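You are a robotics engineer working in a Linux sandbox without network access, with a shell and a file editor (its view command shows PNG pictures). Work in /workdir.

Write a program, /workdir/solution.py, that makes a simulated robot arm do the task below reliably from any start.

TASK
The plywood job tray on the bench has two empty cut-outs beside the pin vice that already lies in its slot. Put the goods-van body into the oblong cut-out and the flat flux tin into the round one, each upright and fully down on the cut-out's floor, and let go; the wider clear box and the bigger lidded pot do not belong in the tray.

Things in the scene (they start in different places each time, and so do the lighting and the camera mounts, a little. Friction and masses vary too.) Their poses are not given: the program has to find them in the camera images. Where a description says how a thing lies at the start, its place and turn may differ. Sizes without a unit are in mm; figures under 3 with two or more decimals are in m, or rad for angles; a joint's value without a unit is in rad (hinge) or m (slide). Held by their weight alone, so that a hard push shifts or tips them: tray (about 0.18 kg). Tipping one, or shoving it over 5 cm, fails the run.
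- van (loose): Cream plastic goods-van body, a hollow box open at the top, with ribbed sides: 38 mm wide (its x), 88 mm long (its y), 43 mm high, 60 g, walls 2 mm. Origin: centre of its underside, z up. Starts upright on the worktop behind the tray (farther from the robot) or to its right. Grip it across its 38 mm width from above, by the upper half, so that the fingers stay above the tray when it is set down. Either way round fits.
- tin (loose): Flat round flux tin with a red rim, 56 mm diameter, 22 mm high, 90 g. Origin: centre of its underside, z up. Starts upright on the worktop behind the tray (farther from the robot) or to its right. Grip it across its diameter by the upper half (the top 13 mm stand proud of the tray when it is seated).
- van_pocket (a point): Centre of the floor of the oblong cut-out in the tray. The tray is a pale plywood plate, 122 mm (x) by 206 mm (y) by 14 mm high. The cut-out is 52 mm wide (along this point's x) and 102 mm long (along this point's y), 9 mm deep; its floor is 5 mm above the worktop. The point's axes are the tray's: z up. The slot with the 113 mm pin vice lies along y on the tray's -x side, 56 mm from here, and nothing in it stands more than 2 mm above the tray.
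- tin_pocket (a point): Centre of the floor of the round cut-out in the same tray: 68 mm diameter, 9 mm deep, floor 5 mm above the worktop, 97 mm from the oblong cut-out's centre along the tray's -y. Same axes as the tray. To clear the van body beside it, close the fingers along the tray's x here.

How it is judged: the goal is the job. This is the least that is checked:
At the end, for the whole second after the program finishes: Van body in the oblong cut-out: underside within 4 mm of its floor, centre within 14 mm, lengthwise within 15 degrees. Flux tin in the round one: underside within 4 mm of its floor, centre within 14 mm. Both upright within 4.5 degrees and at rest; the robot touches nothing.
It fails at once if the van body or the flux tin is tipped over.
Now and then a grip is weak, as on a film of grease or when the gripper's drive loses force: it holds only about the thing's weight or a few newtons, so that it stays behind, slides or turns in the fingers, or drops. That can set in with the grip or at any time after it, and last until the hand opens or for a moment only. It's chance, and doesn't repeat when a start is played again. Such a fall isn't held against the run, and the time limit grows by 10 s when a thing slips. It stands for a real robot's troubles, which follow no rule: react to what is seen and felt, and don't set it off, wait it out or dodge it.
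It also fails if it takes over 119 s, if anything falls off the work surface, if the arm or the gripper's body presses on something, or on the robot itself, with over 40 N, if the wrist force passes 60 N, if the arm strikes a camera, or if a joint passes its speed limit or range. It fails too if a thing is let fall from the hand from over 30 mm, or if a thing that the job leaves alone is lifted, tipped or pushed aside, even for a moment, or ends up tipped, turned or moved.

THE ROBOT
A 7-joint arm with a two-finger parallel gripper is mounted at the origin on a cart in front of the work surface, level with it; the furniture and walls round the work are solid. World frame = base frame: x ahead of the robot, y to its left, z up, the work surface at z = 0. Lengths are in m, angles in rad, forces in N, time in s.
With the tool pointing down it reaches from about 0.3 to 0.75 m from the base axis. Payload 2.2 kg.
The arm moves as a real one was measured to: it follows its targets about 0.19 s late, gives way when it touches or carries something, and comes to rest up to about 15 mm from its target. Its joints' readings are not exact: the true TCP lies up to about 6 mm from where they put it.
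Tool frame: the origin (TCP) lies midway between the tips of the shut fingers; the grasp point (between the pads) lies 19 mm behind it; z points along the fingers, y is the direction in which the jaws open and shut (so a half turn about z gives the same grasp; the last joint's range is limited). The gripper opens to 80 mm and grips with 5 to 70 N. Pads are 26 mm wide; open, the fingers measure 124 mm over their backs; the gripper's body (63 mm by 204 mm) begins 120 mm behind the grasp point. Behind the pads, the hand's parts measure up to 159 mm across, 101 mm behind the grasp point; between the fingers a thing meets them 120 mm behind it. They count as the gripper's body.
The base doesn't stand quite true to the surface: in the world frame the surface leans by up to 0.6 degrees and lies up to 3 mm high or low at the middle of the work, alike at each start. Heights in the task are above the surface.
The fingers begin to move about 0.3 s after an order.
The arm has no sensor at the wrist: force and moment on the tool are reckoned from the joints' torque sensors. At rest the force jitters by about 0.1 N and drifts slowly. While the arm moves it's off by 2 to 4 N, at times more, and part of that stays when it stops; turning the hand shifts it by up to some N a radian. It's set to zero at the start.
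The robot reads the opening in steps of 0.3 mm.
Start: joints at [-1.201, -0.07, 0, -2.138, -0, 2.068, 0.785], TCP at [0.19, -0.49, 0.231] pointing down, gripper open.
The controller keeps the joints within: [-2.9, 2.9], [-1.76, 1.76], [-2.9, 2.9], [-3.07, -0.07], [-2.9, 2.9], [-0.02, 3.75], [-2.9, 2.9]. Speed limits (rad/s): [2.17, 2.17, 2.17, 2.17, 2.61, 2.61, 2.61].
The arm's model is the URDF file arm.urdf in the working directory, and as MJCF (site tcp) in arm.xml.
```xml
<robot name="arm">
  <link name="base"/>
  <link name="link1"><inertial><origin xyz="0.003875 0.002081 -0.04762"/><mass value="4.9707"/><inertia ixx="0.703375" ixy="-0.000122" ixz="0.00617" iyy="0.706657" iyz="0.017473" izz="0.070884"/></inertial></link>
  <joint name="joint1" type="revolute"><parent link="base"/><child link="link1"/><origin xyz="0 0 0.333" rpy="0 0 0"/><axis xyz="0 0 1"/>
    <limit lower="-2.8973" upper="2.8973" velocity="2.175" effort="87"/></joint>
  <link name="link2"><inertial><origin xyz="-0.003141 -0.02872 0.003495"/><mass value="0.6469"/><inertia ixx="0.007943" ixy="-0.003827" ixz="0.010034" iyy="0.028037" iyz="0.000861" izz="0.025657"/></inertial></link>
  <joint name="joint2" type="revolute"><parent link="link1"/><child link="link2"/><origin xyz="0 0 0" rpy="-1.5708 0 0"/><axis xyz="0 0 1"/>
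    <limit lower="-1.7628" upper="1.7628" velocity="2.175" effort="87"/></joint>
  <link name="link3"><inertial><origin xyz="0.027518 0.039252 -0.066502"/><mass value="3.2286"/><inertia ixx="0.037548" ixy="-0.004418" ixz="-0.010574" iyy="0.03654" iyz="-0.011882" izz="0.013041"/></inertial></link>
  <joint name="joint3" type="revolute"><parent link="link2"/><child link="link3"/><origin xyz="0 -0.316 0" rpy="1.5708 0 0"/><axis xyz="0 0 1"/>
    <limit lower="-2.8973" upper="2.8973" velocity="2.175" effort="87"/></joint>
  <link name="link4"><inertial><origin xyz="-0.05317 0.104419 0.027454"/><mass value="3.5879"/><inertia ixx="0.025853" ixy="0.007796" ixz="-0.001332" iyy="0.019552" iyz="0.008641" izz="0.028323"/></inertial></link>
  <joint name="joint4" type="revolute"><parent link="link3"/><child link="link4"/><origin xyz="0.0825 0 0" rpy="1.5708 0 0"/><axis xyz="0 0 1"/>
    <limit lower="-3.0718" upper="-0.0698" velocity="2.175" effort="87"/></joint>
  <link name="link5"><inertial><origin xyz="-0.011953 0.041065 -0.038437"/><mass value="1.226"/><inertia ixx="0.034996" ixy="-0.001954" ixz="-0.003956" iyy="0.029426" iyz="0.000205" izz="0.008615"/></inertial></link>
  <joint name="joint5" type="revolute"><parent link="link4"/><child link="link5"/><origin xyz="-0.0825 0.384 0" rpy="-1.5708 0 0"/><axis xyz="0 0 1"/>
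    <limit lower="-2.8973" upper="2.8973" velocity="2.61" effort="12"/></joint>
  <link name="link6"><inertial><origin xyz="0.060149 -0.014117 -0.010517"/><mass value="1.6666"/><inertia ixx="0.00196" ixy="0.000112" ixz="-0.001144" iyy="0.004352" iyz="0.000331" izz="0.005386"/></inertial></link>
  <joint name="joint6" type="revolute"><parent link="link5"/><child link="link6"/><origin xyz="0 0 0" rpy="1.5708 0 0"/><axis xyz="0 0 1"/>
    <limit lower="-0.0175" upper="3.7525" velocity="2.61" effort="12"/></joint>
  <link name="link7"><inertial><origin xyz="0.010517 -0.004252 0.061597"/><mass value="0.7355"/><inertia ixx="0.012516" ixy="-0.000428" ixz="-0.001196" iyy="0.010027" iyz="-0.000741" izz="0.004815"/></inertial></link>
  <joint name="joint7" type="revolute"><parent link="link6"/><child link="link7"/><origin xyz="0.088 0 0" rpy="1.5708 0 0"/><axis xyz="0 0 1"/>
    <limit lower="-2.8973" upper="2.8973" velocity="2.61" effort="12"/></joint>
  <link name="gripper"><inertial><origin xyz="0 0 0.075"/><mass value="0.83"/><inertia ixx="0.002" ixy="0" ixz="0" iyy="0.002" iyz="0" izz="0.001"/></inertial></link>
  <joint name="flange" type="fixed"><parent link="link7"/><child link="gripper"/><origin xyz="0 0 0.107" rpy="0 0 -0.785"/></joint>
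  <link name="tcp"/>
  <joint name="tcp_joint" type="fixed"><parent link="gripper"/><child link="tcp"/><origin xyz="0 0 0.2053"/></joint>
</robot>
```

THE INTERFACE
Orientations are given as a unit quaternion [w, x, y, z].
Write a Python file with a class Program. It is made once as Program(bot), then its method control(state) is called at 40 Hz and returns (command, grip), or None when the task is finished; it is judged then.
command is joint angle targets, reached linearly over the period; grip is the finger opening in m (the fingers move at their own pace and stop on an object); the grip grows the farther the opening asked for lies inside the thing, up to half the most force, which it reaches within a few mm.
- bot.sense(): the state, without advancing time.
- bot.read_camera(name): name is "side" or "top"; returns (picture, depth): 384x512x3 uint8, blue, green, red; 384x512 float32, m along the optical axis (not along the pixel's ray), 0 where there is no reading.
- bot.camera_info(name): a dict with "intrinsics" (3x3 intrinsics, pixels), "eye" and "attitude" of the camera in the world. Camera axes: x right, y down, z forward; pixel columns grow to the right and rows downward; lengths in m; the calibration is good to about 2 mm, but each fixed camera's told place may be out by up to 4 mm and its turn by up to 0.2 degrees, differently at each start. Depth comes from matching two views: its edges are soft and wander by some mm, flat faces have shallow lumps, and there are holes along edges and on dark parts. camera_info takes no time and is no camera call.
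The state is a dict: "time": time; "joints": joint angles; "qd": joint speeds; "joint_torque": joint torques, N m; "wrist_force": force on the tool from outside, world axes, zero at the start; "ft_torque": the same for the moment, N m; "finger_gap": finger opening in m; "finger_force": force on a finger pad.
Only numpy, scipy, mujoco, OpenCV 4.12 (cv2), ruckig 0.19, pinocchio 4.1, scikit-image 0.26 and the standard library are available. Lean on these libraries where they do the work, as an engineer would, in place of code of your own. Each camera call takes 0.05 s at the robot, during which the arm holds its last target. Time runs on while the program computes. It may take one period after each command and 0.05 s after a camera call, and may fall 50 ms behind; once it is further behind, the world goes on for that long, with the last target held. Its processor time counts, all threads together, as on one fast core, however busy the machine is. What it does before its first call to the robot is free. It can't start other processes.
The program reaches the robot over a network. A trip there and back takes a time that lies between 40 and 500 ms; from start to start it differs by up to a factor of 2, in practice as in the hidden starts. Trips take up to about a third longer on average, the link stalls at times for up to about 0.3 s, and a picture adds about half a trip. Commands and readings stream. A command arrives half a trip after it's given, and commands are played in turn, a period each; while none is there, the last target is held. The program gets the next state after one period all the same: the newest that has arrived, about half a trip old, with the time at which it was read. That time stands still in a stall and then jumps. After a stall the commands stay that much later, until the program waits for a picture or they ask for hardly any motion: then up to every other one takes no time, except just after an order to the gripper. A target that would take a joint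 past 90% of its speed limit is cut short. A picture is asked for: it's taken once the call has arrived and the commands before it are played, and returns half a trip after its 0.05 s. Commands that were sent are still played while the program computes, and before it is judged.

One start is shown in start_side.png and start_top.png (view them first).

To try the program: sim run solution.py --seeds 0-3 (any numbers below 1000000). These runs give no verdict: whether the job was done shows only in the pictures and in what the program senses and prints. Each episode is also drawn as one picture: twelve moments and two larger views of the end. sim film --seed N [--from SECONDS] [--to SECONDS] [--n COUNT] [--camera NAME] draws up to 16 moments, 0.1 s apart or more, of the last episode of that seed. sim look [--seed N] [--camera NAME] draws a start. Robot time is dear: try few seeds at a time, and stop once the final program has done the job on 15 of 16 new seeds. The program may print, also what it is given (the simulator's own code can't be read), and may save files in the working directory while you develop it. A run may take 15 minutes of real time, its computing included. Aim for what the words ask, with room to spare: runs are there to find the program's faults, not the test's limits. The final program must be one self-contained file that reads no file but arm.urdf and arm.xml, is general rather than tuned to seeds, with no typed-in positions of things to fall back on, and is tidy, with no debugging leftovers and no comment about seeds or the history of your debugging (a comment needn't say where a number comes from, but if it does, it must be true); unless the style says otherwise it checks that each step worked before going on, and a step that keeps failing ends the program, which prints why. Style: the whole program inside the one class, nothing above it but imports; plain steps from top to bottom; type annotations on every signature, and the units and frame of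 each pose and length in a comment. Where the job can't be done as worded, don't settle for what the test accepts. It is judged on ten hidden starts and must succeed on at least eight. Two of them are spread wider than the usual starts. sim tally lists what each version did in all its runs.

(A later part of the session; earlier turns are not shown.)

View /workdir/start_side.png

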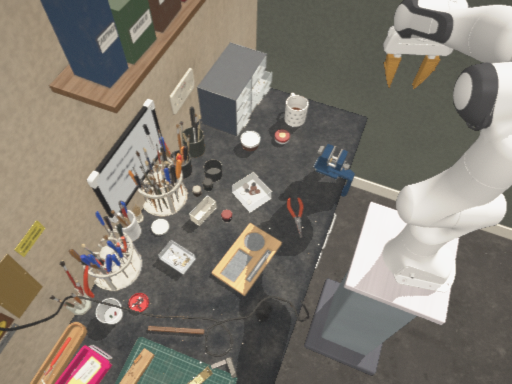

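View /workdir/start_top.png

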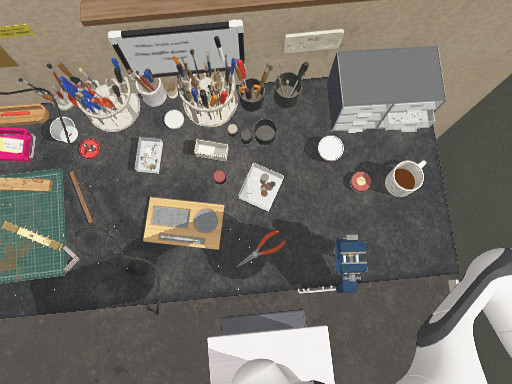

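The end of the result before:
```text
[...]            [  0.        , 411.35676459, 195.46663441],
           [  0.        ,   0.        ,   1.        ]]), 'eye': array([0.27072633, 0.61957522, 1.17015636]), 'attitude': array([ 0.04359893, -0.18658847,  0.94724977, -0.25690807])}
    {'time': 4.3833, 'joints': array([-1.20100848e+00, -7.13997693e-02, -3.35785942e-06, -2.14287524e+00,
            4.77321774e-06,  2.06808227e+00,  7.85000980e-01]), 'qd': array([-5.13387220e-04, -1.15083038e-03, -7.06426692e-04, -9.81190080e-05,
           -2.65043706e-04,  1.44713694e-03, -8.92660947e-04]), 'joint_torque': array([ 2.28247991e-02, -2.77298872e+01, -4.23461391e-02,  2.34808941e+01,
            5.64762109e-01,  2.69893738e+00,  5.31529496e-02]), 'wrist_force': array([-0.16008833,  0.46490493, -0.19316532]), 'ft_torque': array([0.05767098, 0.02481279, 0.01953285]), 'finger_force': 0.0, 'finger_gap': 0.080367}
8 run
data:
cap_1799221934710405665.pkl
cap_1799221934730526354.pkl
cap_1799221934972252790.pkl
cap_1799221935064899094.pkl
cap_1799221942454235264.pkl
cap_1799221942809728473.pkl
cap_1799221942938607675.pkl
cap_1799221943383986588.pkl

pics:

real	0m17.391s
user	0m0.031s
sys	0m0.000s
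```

```bash
cd /workdir; cat > dev/common.py <<'E'
import numpy as np, pickle, glob, cv2
from scipy.spatial.transform import Rotation as R
def load():
    eyes=[0.24573597,0.24796955,0.23263468,0.24809184,0.24973552,0.22368845,0.23234939,0.24977166]
    ds=[pickle.load(open(f,'rb')) for f in sorted(glob.glob('/workdir/data/cap_*.pkl'))]
    key=lambda d: next((i for i,e in enumerate(eyes) if abs(e-d['top_info']['eye'][0])<1e-7),99)
    return sorted(ds,key=key)
def cloud(depth,info):
    K=info['intrinsics']; Rm=R.from_quat(info['attitude'],scalar_first=True).as_matrix()
    v,u=np.mgrid[:384,:512]
    r=np.stack([(u-K[0,2])/K[0,0],(v-K[1,2])/K[1,1],np.ones_like(u)],-1)
    return (r*depth[...,None])@Rm.T+info['eye']
def ortho(im,info,z,x0=0.25,x1=0.9,y0=-0.55,y1=0.45,res=0.001):
    K=info['intrinsics']; Rm=R.from_quat(info['attitude'],scalar_first=True).as_matrix()
    X,Y=np.meshgrid(np.arange(x1,x0,-res),np.arange(y1,y0,-res),indexing='ij')
    P=(np.stack([X,Y,np.full_like(X,z)],-1)-info['eye'])@Rm
    u=P[...,0]/P[...,2]*K[0,0]+K[0,2]; v=P[...,1]/P[...,2]*K[1,1]+K[1,2]
    return cv2.remap(im,u.astype('f4'),v.astype('f4'),cv2.INTER_CUBIC)
E
cd dev; python -c "
from common import *
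ds=load()
o=[ortho(d['top'][0][0],d['top_info'],0.014,res=0.00125) for d in ds]
cv2.imwrite('/tmp/a.png',np.vstack([np.hstack(o[i:i+2]) for i in range(0,4,2)]))
cv2.imwrite('/tmp/b.png',np.vstack([np.hstack(o[i:i+2]) for i in range(4,8,2)]))
d=ds[0]; rows=[]
for n in ['top','side']:
  row=[]
  for k in range(2):
    dep=d[n][k][1]; z=cloud(dep,d[n+'_info'])[...,2]
    c=cv2.applyColorMap(np.clip((z+0.01)/0.07*255,0,255).astype('u1'),cv2.COLORMAP_TURBO); c[dep==0]=0
    c=c[90:300,110:400] if n=='top' else c[100:310,110:400]
    row.append(cv2.resize(c,None,fx=3,fy=3,interpolation=0))
  rows.append(np.hstack(row))
cv2.imwrite('/tmp/c.png',np.vstack(rows))
"
```

View /tmp/a.png

View /tmp/b.png

View /tmp/c.png

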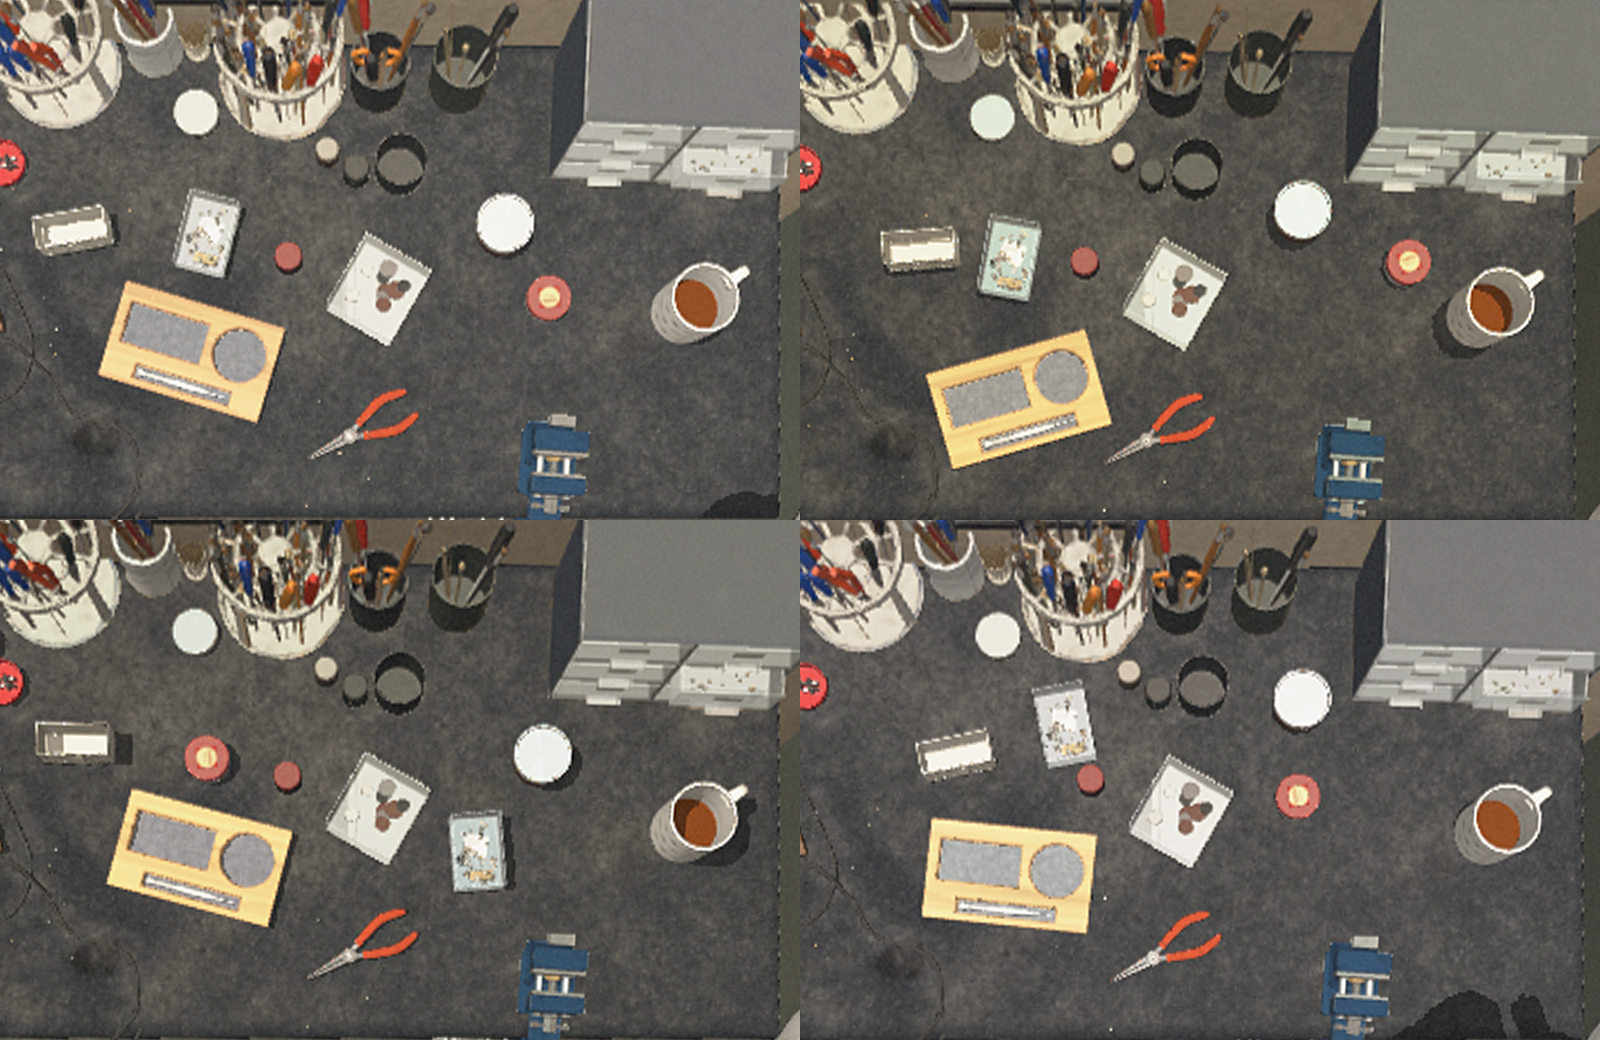

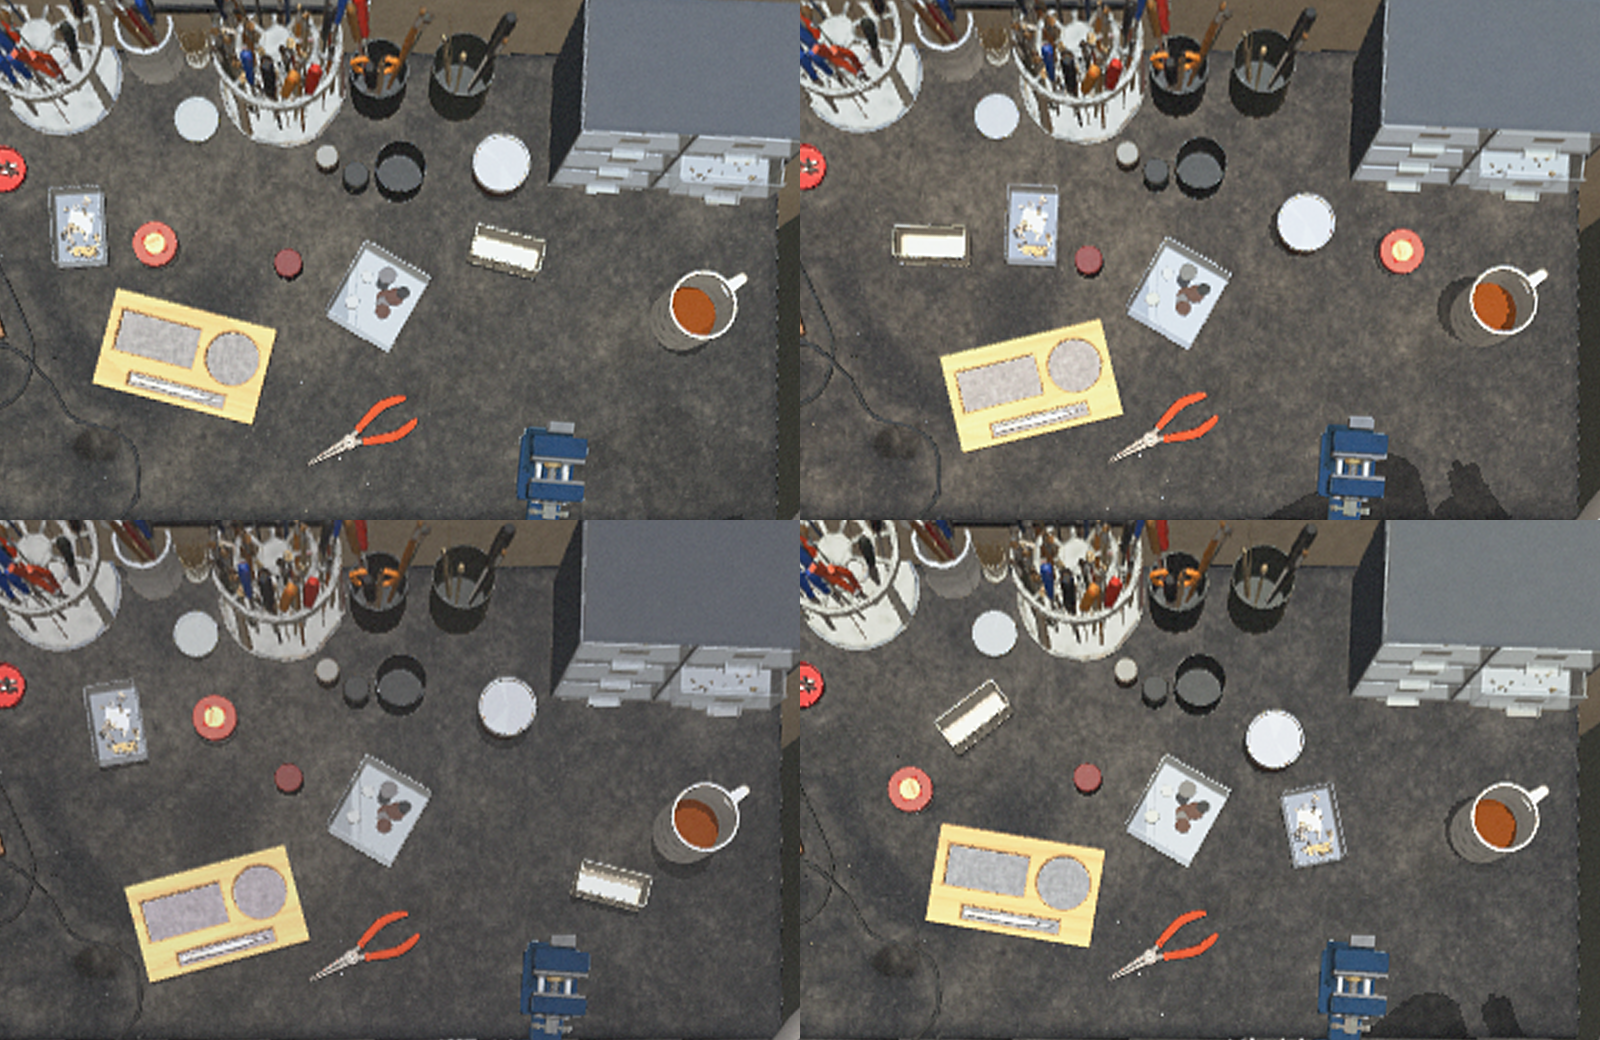

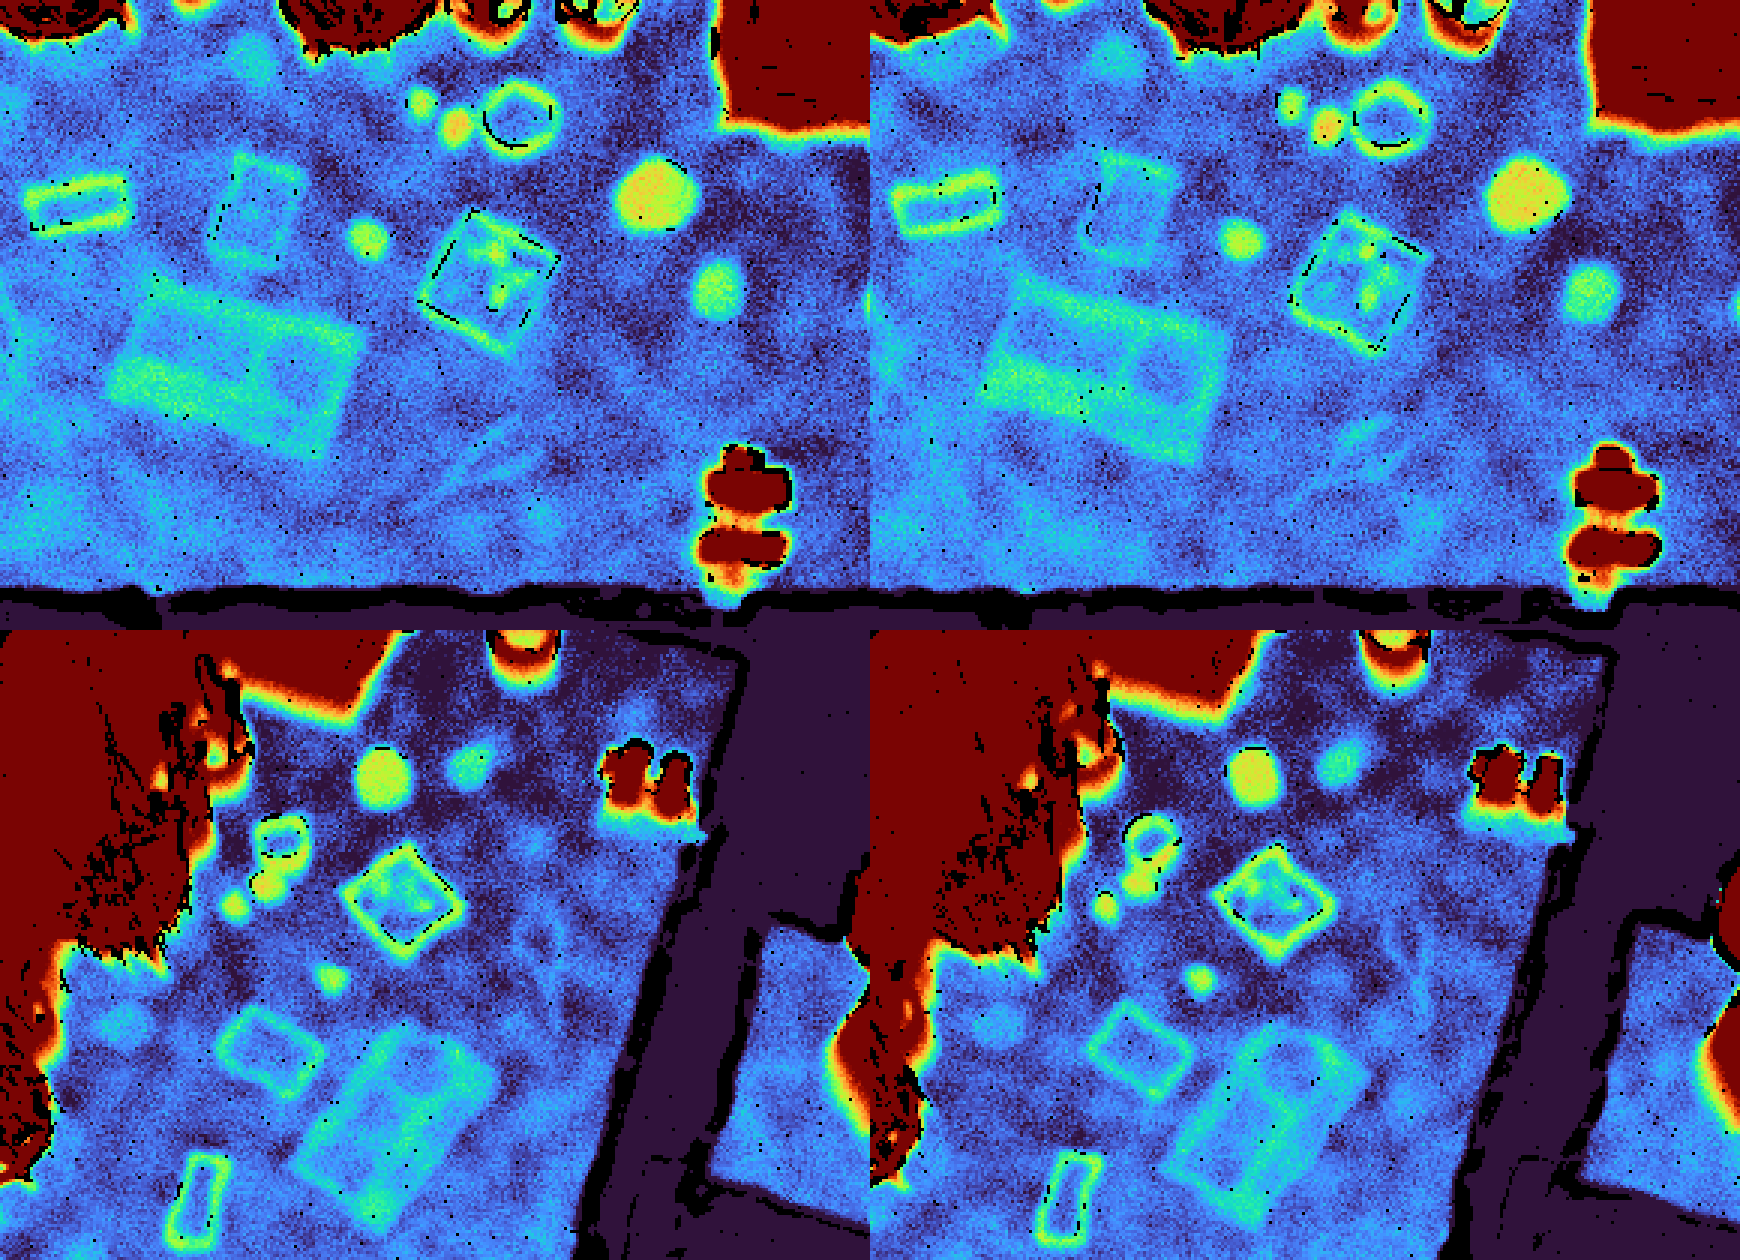

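```bash
cd /workdir/dev; cat > z.py <<'E'
from common import *
ds=load()
px=[(75,228,548,298),(120,248,608,262),(75,222,207,238),(155,234,498,276),(508,250,155,243),(130,244,602,250),(612,364,214,197),(172,197,110,269)]
def proj(p,info):
    K=info['intrinsics']; Rm=R.from_quat(info['attitude'],scalar_first=True).as_matrix()
    P=(p-info['eye'])@Rm; return (K@P)[:2]/P[2]
rows=[]
for n in ['top','side']:
  for o in (0,2):
    row=[]
    for d,p in zip(ds,px):
        w=np.array([0.9-p[o+1]*0.00125,0.45-p[o]*0.00125,0.014])
        u,v=proj(w,d[n+'_info']).round().astype(int)
        row.append(cv2.resize(d[n][0][0][v-22:v+22,u-22:u+22],None,fx=5,fy=5,interpolation=0))
        if n=='top': print(w.round(3),end=' ')
    print()
    rows.append(np.hstack(row))
cv2.imwrite('/tmp/a.png',np.vstack(rows))
for d in ds:
  for n in ['top','side']:
    for k in range(2):
      P=cloud(d[n][k][1],d[n+'_info']); m=(P[...,0]>0.28)&(P[...,0]<0.72)&(abs(P[...,1])<0.42)&(abs(P[...,2])<0.015)
      p=P[m]; A=np.c_[p[:,0]-0.5,p[:,1],np.ones(len(p))]; w=np.ones(len(p),bool)
      for i in range(6):
        c=np.linalg.lstsq(A[w],p[w,2],rcond=None)[0]; r=p[:,2]-A@c; w=abs(r)<0.004
      print(n,(c*1000).round(1),r[w].std().round(4),end=' | ')
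  print()
E
python z.py
```

View /tmp/a.png

```text
[0.615 0.356 0.014] [0.59  0.3   0.014] [0.622 0.356 0.014] [0.608 0.256 0.014] [ 0.588 -0.185  0.014] [0.595 0.288 0.014] [ 0.445 -0.315  0.014] [0.654 0.235 0.014] 
[ 0.528 -0.235  0.014] [ 0.572 -0.31   0.014] [0.602 0.191 0.014] [ 0.555 -0.173  0.014] [0.596 0.256 0.014] [ 0.588 -0.303  0.014] [0.654 0.182 0.014] [0.564 0.312 0.014] 


top [-6.9  9.6 -1.1] 0.0022 | top [-7.6  9.5 -0.9] 0.0021 | side [-7.2 10.8 -3.6] 0.0021 | side [-8.2 10.3 -3.4] 0.0021 | 
top [-5.6 11.   4. ] 0.0021 | top [-5.8 12.1  3.9] 0.0022 | side [-9.3  5.8  4.1] 0.0021 | side [-5.4  7.2  3.9] 0.0021 | 
top [-1.5 11.8 -1.7] 0.0022 | top [-1.8  9.8 -1.8] 0.0022 | side [-1.3 11.5 -3.1] 0.0021 | side [-1.9 10.1 -2.8] 0.0021 | 
top [-5.6  5.6 -5.8] 0.0022 | top [-4.6  6.8 -5.7] 0.0022 | side [-1.4  4.2  4.9] 0.0021 | side [-2.1  3.9  4.9] 0.0021 | 
top [-3.9  8.4 -1.5] 0.0021 | top [-7.6  8.7 -1.4] 0.0022 | side [-4.9  9.3  0.6] 0.0021 | side [-6.2 10.1  0.4] 0.0021 | 
top [-6.5 10.  -4.5] 0.0022 | top [-4.7  9.8 -4.6] 0.0022 | side [-5.3  9.4  4.2] 0.0021 | side [-5.1  9.4  4.3] 0.0021 | 
top [-5.8  5.6  2.5] 0.0021 | top [-4.8  5.7  2.5] 0.0022 | side [-2.1  7.8 -2.5] 0.0021 | side [-1.1  7.5 -2.4] 0.0021 | 
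top [-3.5  9.5  4.9] 0.0022 | top [-1.4  9.6  4.6] 0.0021 | side [-6.3  6.3  3. ] 0.0021 | side [-6.1  6.5  2.7] 0.0021 |
```

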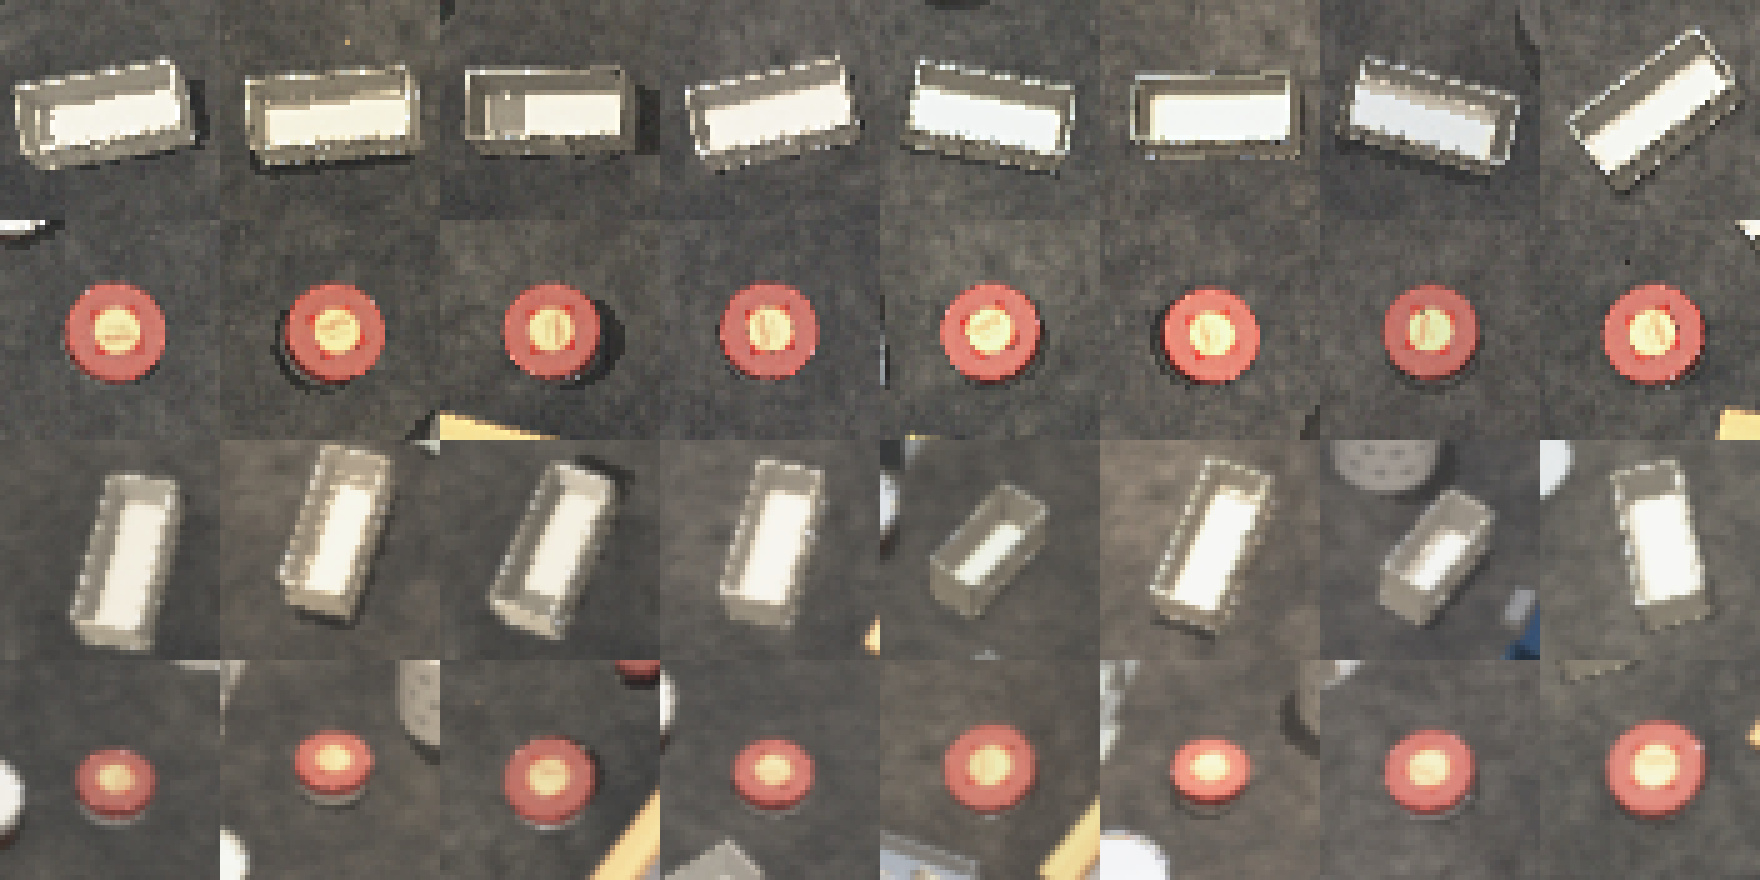

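```bash
cd /workdir; cat > dev/exp1.py <<'E'
import numpy as np, pickle, time, mujoco
from scipy.spatial.transform import Rotation as R
class Program:
    def __init__(self, bot):
        self.bot=bot; self.m=mujoco.MjModel.from_xml_path('arm.xml'); self.d=mujoco.MjData(self.m)
        self.s=bot.sense(); self.q=self.s['joints'].copy(); self.grip=0.08
        p,Rm=self.fk(self.q); self.pose=np.r_[p,np.arctan2(Rm[1,1],Rm[0,1])]
        self.log=[]; self.pics=[]; self.g=self.run()
    def fk(self,q):
        self.d.qpos[:]=q; mujoco.mj_kinematics(self.m,self.d); mujoco.mj_comPos(self.m,self.d)
        return self.d.site_xpos[0].copy(), self.d.site_xmat[0].reshape(3,3).copy()
    def ik(self,pose,q):
        c,s=np.cos(pose[3]),np.sin(pose[3]); T=np.array([[-s,c,0],[c,s,0],[0,0,-1]]); q=q.copy(); J=np.zeros((6,7))
        for i in range(4):
            p,Rm=self.fk(q); e=np.r_[pose[:3]-p,R.from_matrix(T@Rm.T).as_rotvec()]
            mujoco.mj_jacSite(self.m,self.d,J[:3],J[3:],0); k=[0,1,3,4,5,6]
            q[k]+=np.linalg.solve(J[:,k],e)
        return q
    def move(self,goal,T):
        a=self.pose.copy(); n=int(T*40)
        for i in range(1,n+1):
            u=i/n; self.pose=a+(np.array(goal)-a)*(10*u**3-15*u**4+6*u**5); self.q=self.ik(self.pose,self.q); yield
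    def wait(self,T):
        for i in range(int(T*40)): yield
    def pic(self,tag):
        d={n:self.bot.read_camera(n) for n in ['top','side']}; d['s']=self.bot.sense(); d['tag']=tag; d['fk']=self.fk(d['s']['joints']); self.pics.append(d)
        print(tag,round(d['s']['time'],2),((d['fk'][0]-self.pose[:3])*1000).round(1),d['s']['wrist_force'].round(1),d['s']['finger_gap'],d['s']['finger_force'])
    def run(self):
        self.pic('start'); print(self.pose)
        yield from self.move([0.48,-0.22,0.23,0],2.5)
        yield from self.move([0.528,-0.235,0.05,0],1.5); yield from self.wait(1.5); self.pic('abovetin')
        yield from self.move([0.45,-0.2,0.05,0],1); self.grip=0; yield from self.wait(1.5); self.pic('shut')
        for dz in [0.002,0.002,-0.002,-0.002]:
            yield from self.move(self.pose+[dz,dz,dz,0],0.25); yield from self.wait(1.0)
        yield from self.move([0.45,-0.2,0.02,0],0.7); yield from self.wait(1.)
        f0=self.s['wrist_force'][2]
        while self.s['wrist_force'][2]-f0<10 and self.pose[2]>-0.03:
            self.pose[2]-=0.01/40; self.q=self.ik(self.pose,self.q); yield
        yield from self.wait(1.); self.pic('touch')
        yield from self.move([0.45,-0.2,0.12,0],1); self.grip=0.08
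        yield from self.move([0.46,0.2,0.12,-0.3],2)
        yield from self.move([0.46,0.2,0.04,-0.3],1); yield from self.wait(1.5); self.pic('tray')
        yield from self.move([0.46,0.2,0.12,-0.3],1)
        yield from self.move([0.610,0.352,0.12,0.19],1.5)
        yield from self.move([0.610,0.352,0.07,0.19],1); yield from self.wait(1.5); self.pic('abovevan')
        e=self.pose[:3]-self.fk(self.s['joints'])[0]
        yield from self.move(np.r_[self.pose[:3]+e,0.19],0.4); yield from self.wait(1.2); self.pic('corr')
        yield from self.move(self.pose+[0,0,-0.047,0],1.2); yield from self.wait(1.0)
        self.grip=0.03; yield from self.wait(2); self.pic('grip')
        yield from self.move(self.pose+[0,0,0.04,0],1.2); yield from self.wait(1.0); self.pic('lift')
        yield from self.move(np.r_[np.array([0.480,0.243,0.055])+e,-0.3],1.5); yield from self.wait(1.2); self.pic('hover')
        f0=self.s['wrist_force'][2]
        while self.s['wrist_force'][2]-f0<8 and self.pose[2]>0.0:
            self.pose[2]-=0.015/40; self.q=self.ik(self.pose,self.q); yield
        yield from self.wait(1.); self.pic('down')
        self.grip=0.06; yield from self.wait(1.5)
        yield from self.move(self.pose+[0,0,0.1,0],1.2); yield from self.wait(0.5); self.pic('up')
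        pickle.dump(dict(log=self.log,pics=self.pics,info={n:self.bot.camera_info(n) for n in ['top','side']}),open('/workdir/data/exp1.pkl','wb'))
    def control(self,s):
        self.s=s
        try: next(self.g)
        except StopIteration: return None
        self.log.append(dict(s,cmd=self.q.copy(),pose=self.pose.copy(),p=self.fk(s['joints'])[0],grip=self.grip))
        return self.q,self.grip
E
time sim run dev/exp1.py --seeds 0; ls pics; python -c "import matplotlib; print(matplotlib.__version__)"
```

```text
seed 0: ran (68.41 s, 0.13 s of it while the program computed)
  peaks (forces smoothed over 0.04 s; joint_speed as a share of its limit): {'wrist_N': 15.88, 'joint_speed': 0.55}
  printed:
    start 1.32 [-0.  0. -0.] [ 0.1 -0.2 -0.1] 0.080367 0.0
    [ 0.18908827 -0.48778822  0.22953432 -2.77180209]
    abovetin 8.39 [-8.5  3.4 -0.5] [-3.9 -8.5 -1.5] 0.08009999999999999 0.0
    shut 12.32 [-2.2  0.4 -3.5] [-3.5 -8.8 -0.6] 0.000534 0.0
    touch 25.6 [-4.5  4.7 21.4] [-8.6 -6.6 14.5] 0.000534 7.382269464433193
    tray 32.58 [-5.4 -3.  -1.4] [-4.2 -8.2  0.1] 0.08009999999999999 0.0
    abovevan 39.13 [-6.9 -3.7 -1.4] [-3.2 -9.9  0.2] 0.08009999999999999 0.0
    corr 42.19 [-7.3 -3.7 -0.2] [-4.3 -8.5 -0. ] 0.08009999999999999 0.0
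    grip 47.9 [-8.7 -4.3 -0.2] [ -3.4 -10.7  -0.5] 0.036579 34.93588551878929
    lift 51.67 [ 1.2  1.2 -7.7] [-2.7 -9.9 -2.1] 0.036579 34.93499547243118
    hover 55.8 [-2.   0.2 -5. ] [-5.8 -8.5 -0.3] 0.036579 34.93493065237999
    down 61.9 [-3.6 -0.7 24.7] [-7.9 -9.7 13.8] 0.036312 34.98755604028702
    up 66.75 [ 1.4  1.  -3.4] [-5.1 -7.8 -0.9] 0.060074999999999996 0.0
seed 0 drawn, picture: /workdir/pics/film_9_0.png
1 run
film_9_0.png

real	0m40.516s
user	0m0.026s
sys	0m0.007s
Traceback (most recent call last):
  File "<string>", line 1, in <module>
    import matplotlib; print(matplotlib.__version__)
    ^^^^^^^^^^^^^^^^^
ModuleNotFoundError: No module named 'matplotlib'
```

View /workdir/pics/film_9_0.png

```bash
cd /workdir/dev; cat >> common.py <<'E'
def proj(p,info):
    K=info['intrinsics']; Rm=R.from_quat(info['attitude'],scalar_first=True).as_matrix()
    P=(np.asarray(p)-info['eye'])@Rm@K.T; return P[...,:2]/P[...,2:]
def plot(t,panels,W=1700,H=260):
    out=[]
    for name,Y in panels:
        Y=np.asarray(Y).reshape(len(t),-1); im=np.full((H,W,3),255,'u1'); lo,hi=Y.min(),Y.max()+1e-9
        X=(50+(t-t[0])/(t[-1]-t[0])*(W-60))
        for s in np.arange(np.ceil(t[0]),t[-1],max(1,round((t[-1]-t[0])/35))):
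            x=int(np.interp(s,t,X)); cv2.line(im,(x,0),(x,H),(225,)*3); cv2.putText(im,str(int(s)),(x,H-2),0,0.35,(0,0,0))
        for v in np.linspace(lo,hi,6):
            y=int(H-15-(v-lo)/(hi-lo)*(H-30)); cv2.line(im,(50,y),(W,y),(225,)*3); cv2.putText(im,f'{v:.1f}',(2,y),0,0.4,(0,0,0))
        for k in range(Y.shape[1]):
            cv2.polylines(im,[np.c_[X,H-15-(Y[:,k]-lo)/(hi-lo)*(H-30)].astype('i4')],False,[(0,0,220),(0,150,0),(220,0,0),(0,160,200),(200,0,200),(150,150,0),(0,0,0)][k],1,cv2.LINE_AA)
        cv2.putText(im,name,(60,14),0,0.5,(0,0,0)); out.append(im)
    return np.vstack(out)
E
python -c "
from common import *
d=pickle.load(open('../data/exp1.pkl','rb')); L=d['log']; A=lambda k:np.array([l[k] for l in L])
t=A('time')
cv2.imwrite('/tmp/a.png',plot(t,[('err',np.clip((A('p')-A('pose')[:,:3])*1000,-15,25)),('z',np.clip(np.c_[A('p')[:,2],A('pose')[:,2]]*1000,-50,80)),('F',A('wrist_force')),('qerr',np.clip((A('joints')-A('cmd'))*1000,-20,20)),('gap',np.c_[A('finger_gap')*1000,A('grip')*1000,A('finger_force')])]))
rows=[]
P=[p for p in d['pics'] if p['tag'] in ('abovetin','shut','touch','tray','abovevan','grip','lift','hover','down','up')]
for g in (P[:5],P[5:]):
 for n in ['top','side']:
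  row=[]
  for p in g:
    uv=proj(p['fk'][0],d['info'][n]); u,v=uv.round().astype(int)
    c=cv2.resize(p[n][0][v-40:v+30,u-35:u+35],None,fx=5,fy=5,interpolation=0)
    cv2.circle(c,(int((uv[0]-u+35.5)*5),int((uv[1]-v+40.5)*5)),3,(0,255,0),-1); cv2.putText(c,p['tag'],(4,14),0,0.5,(0,255,255))
    row.append(c)
  rows.append(np.hstack(row))
cv2.imwrite('/tmp/b.png',np.vstack(rows))
"
```

View /tmp/a.png

View /tmp/b.png

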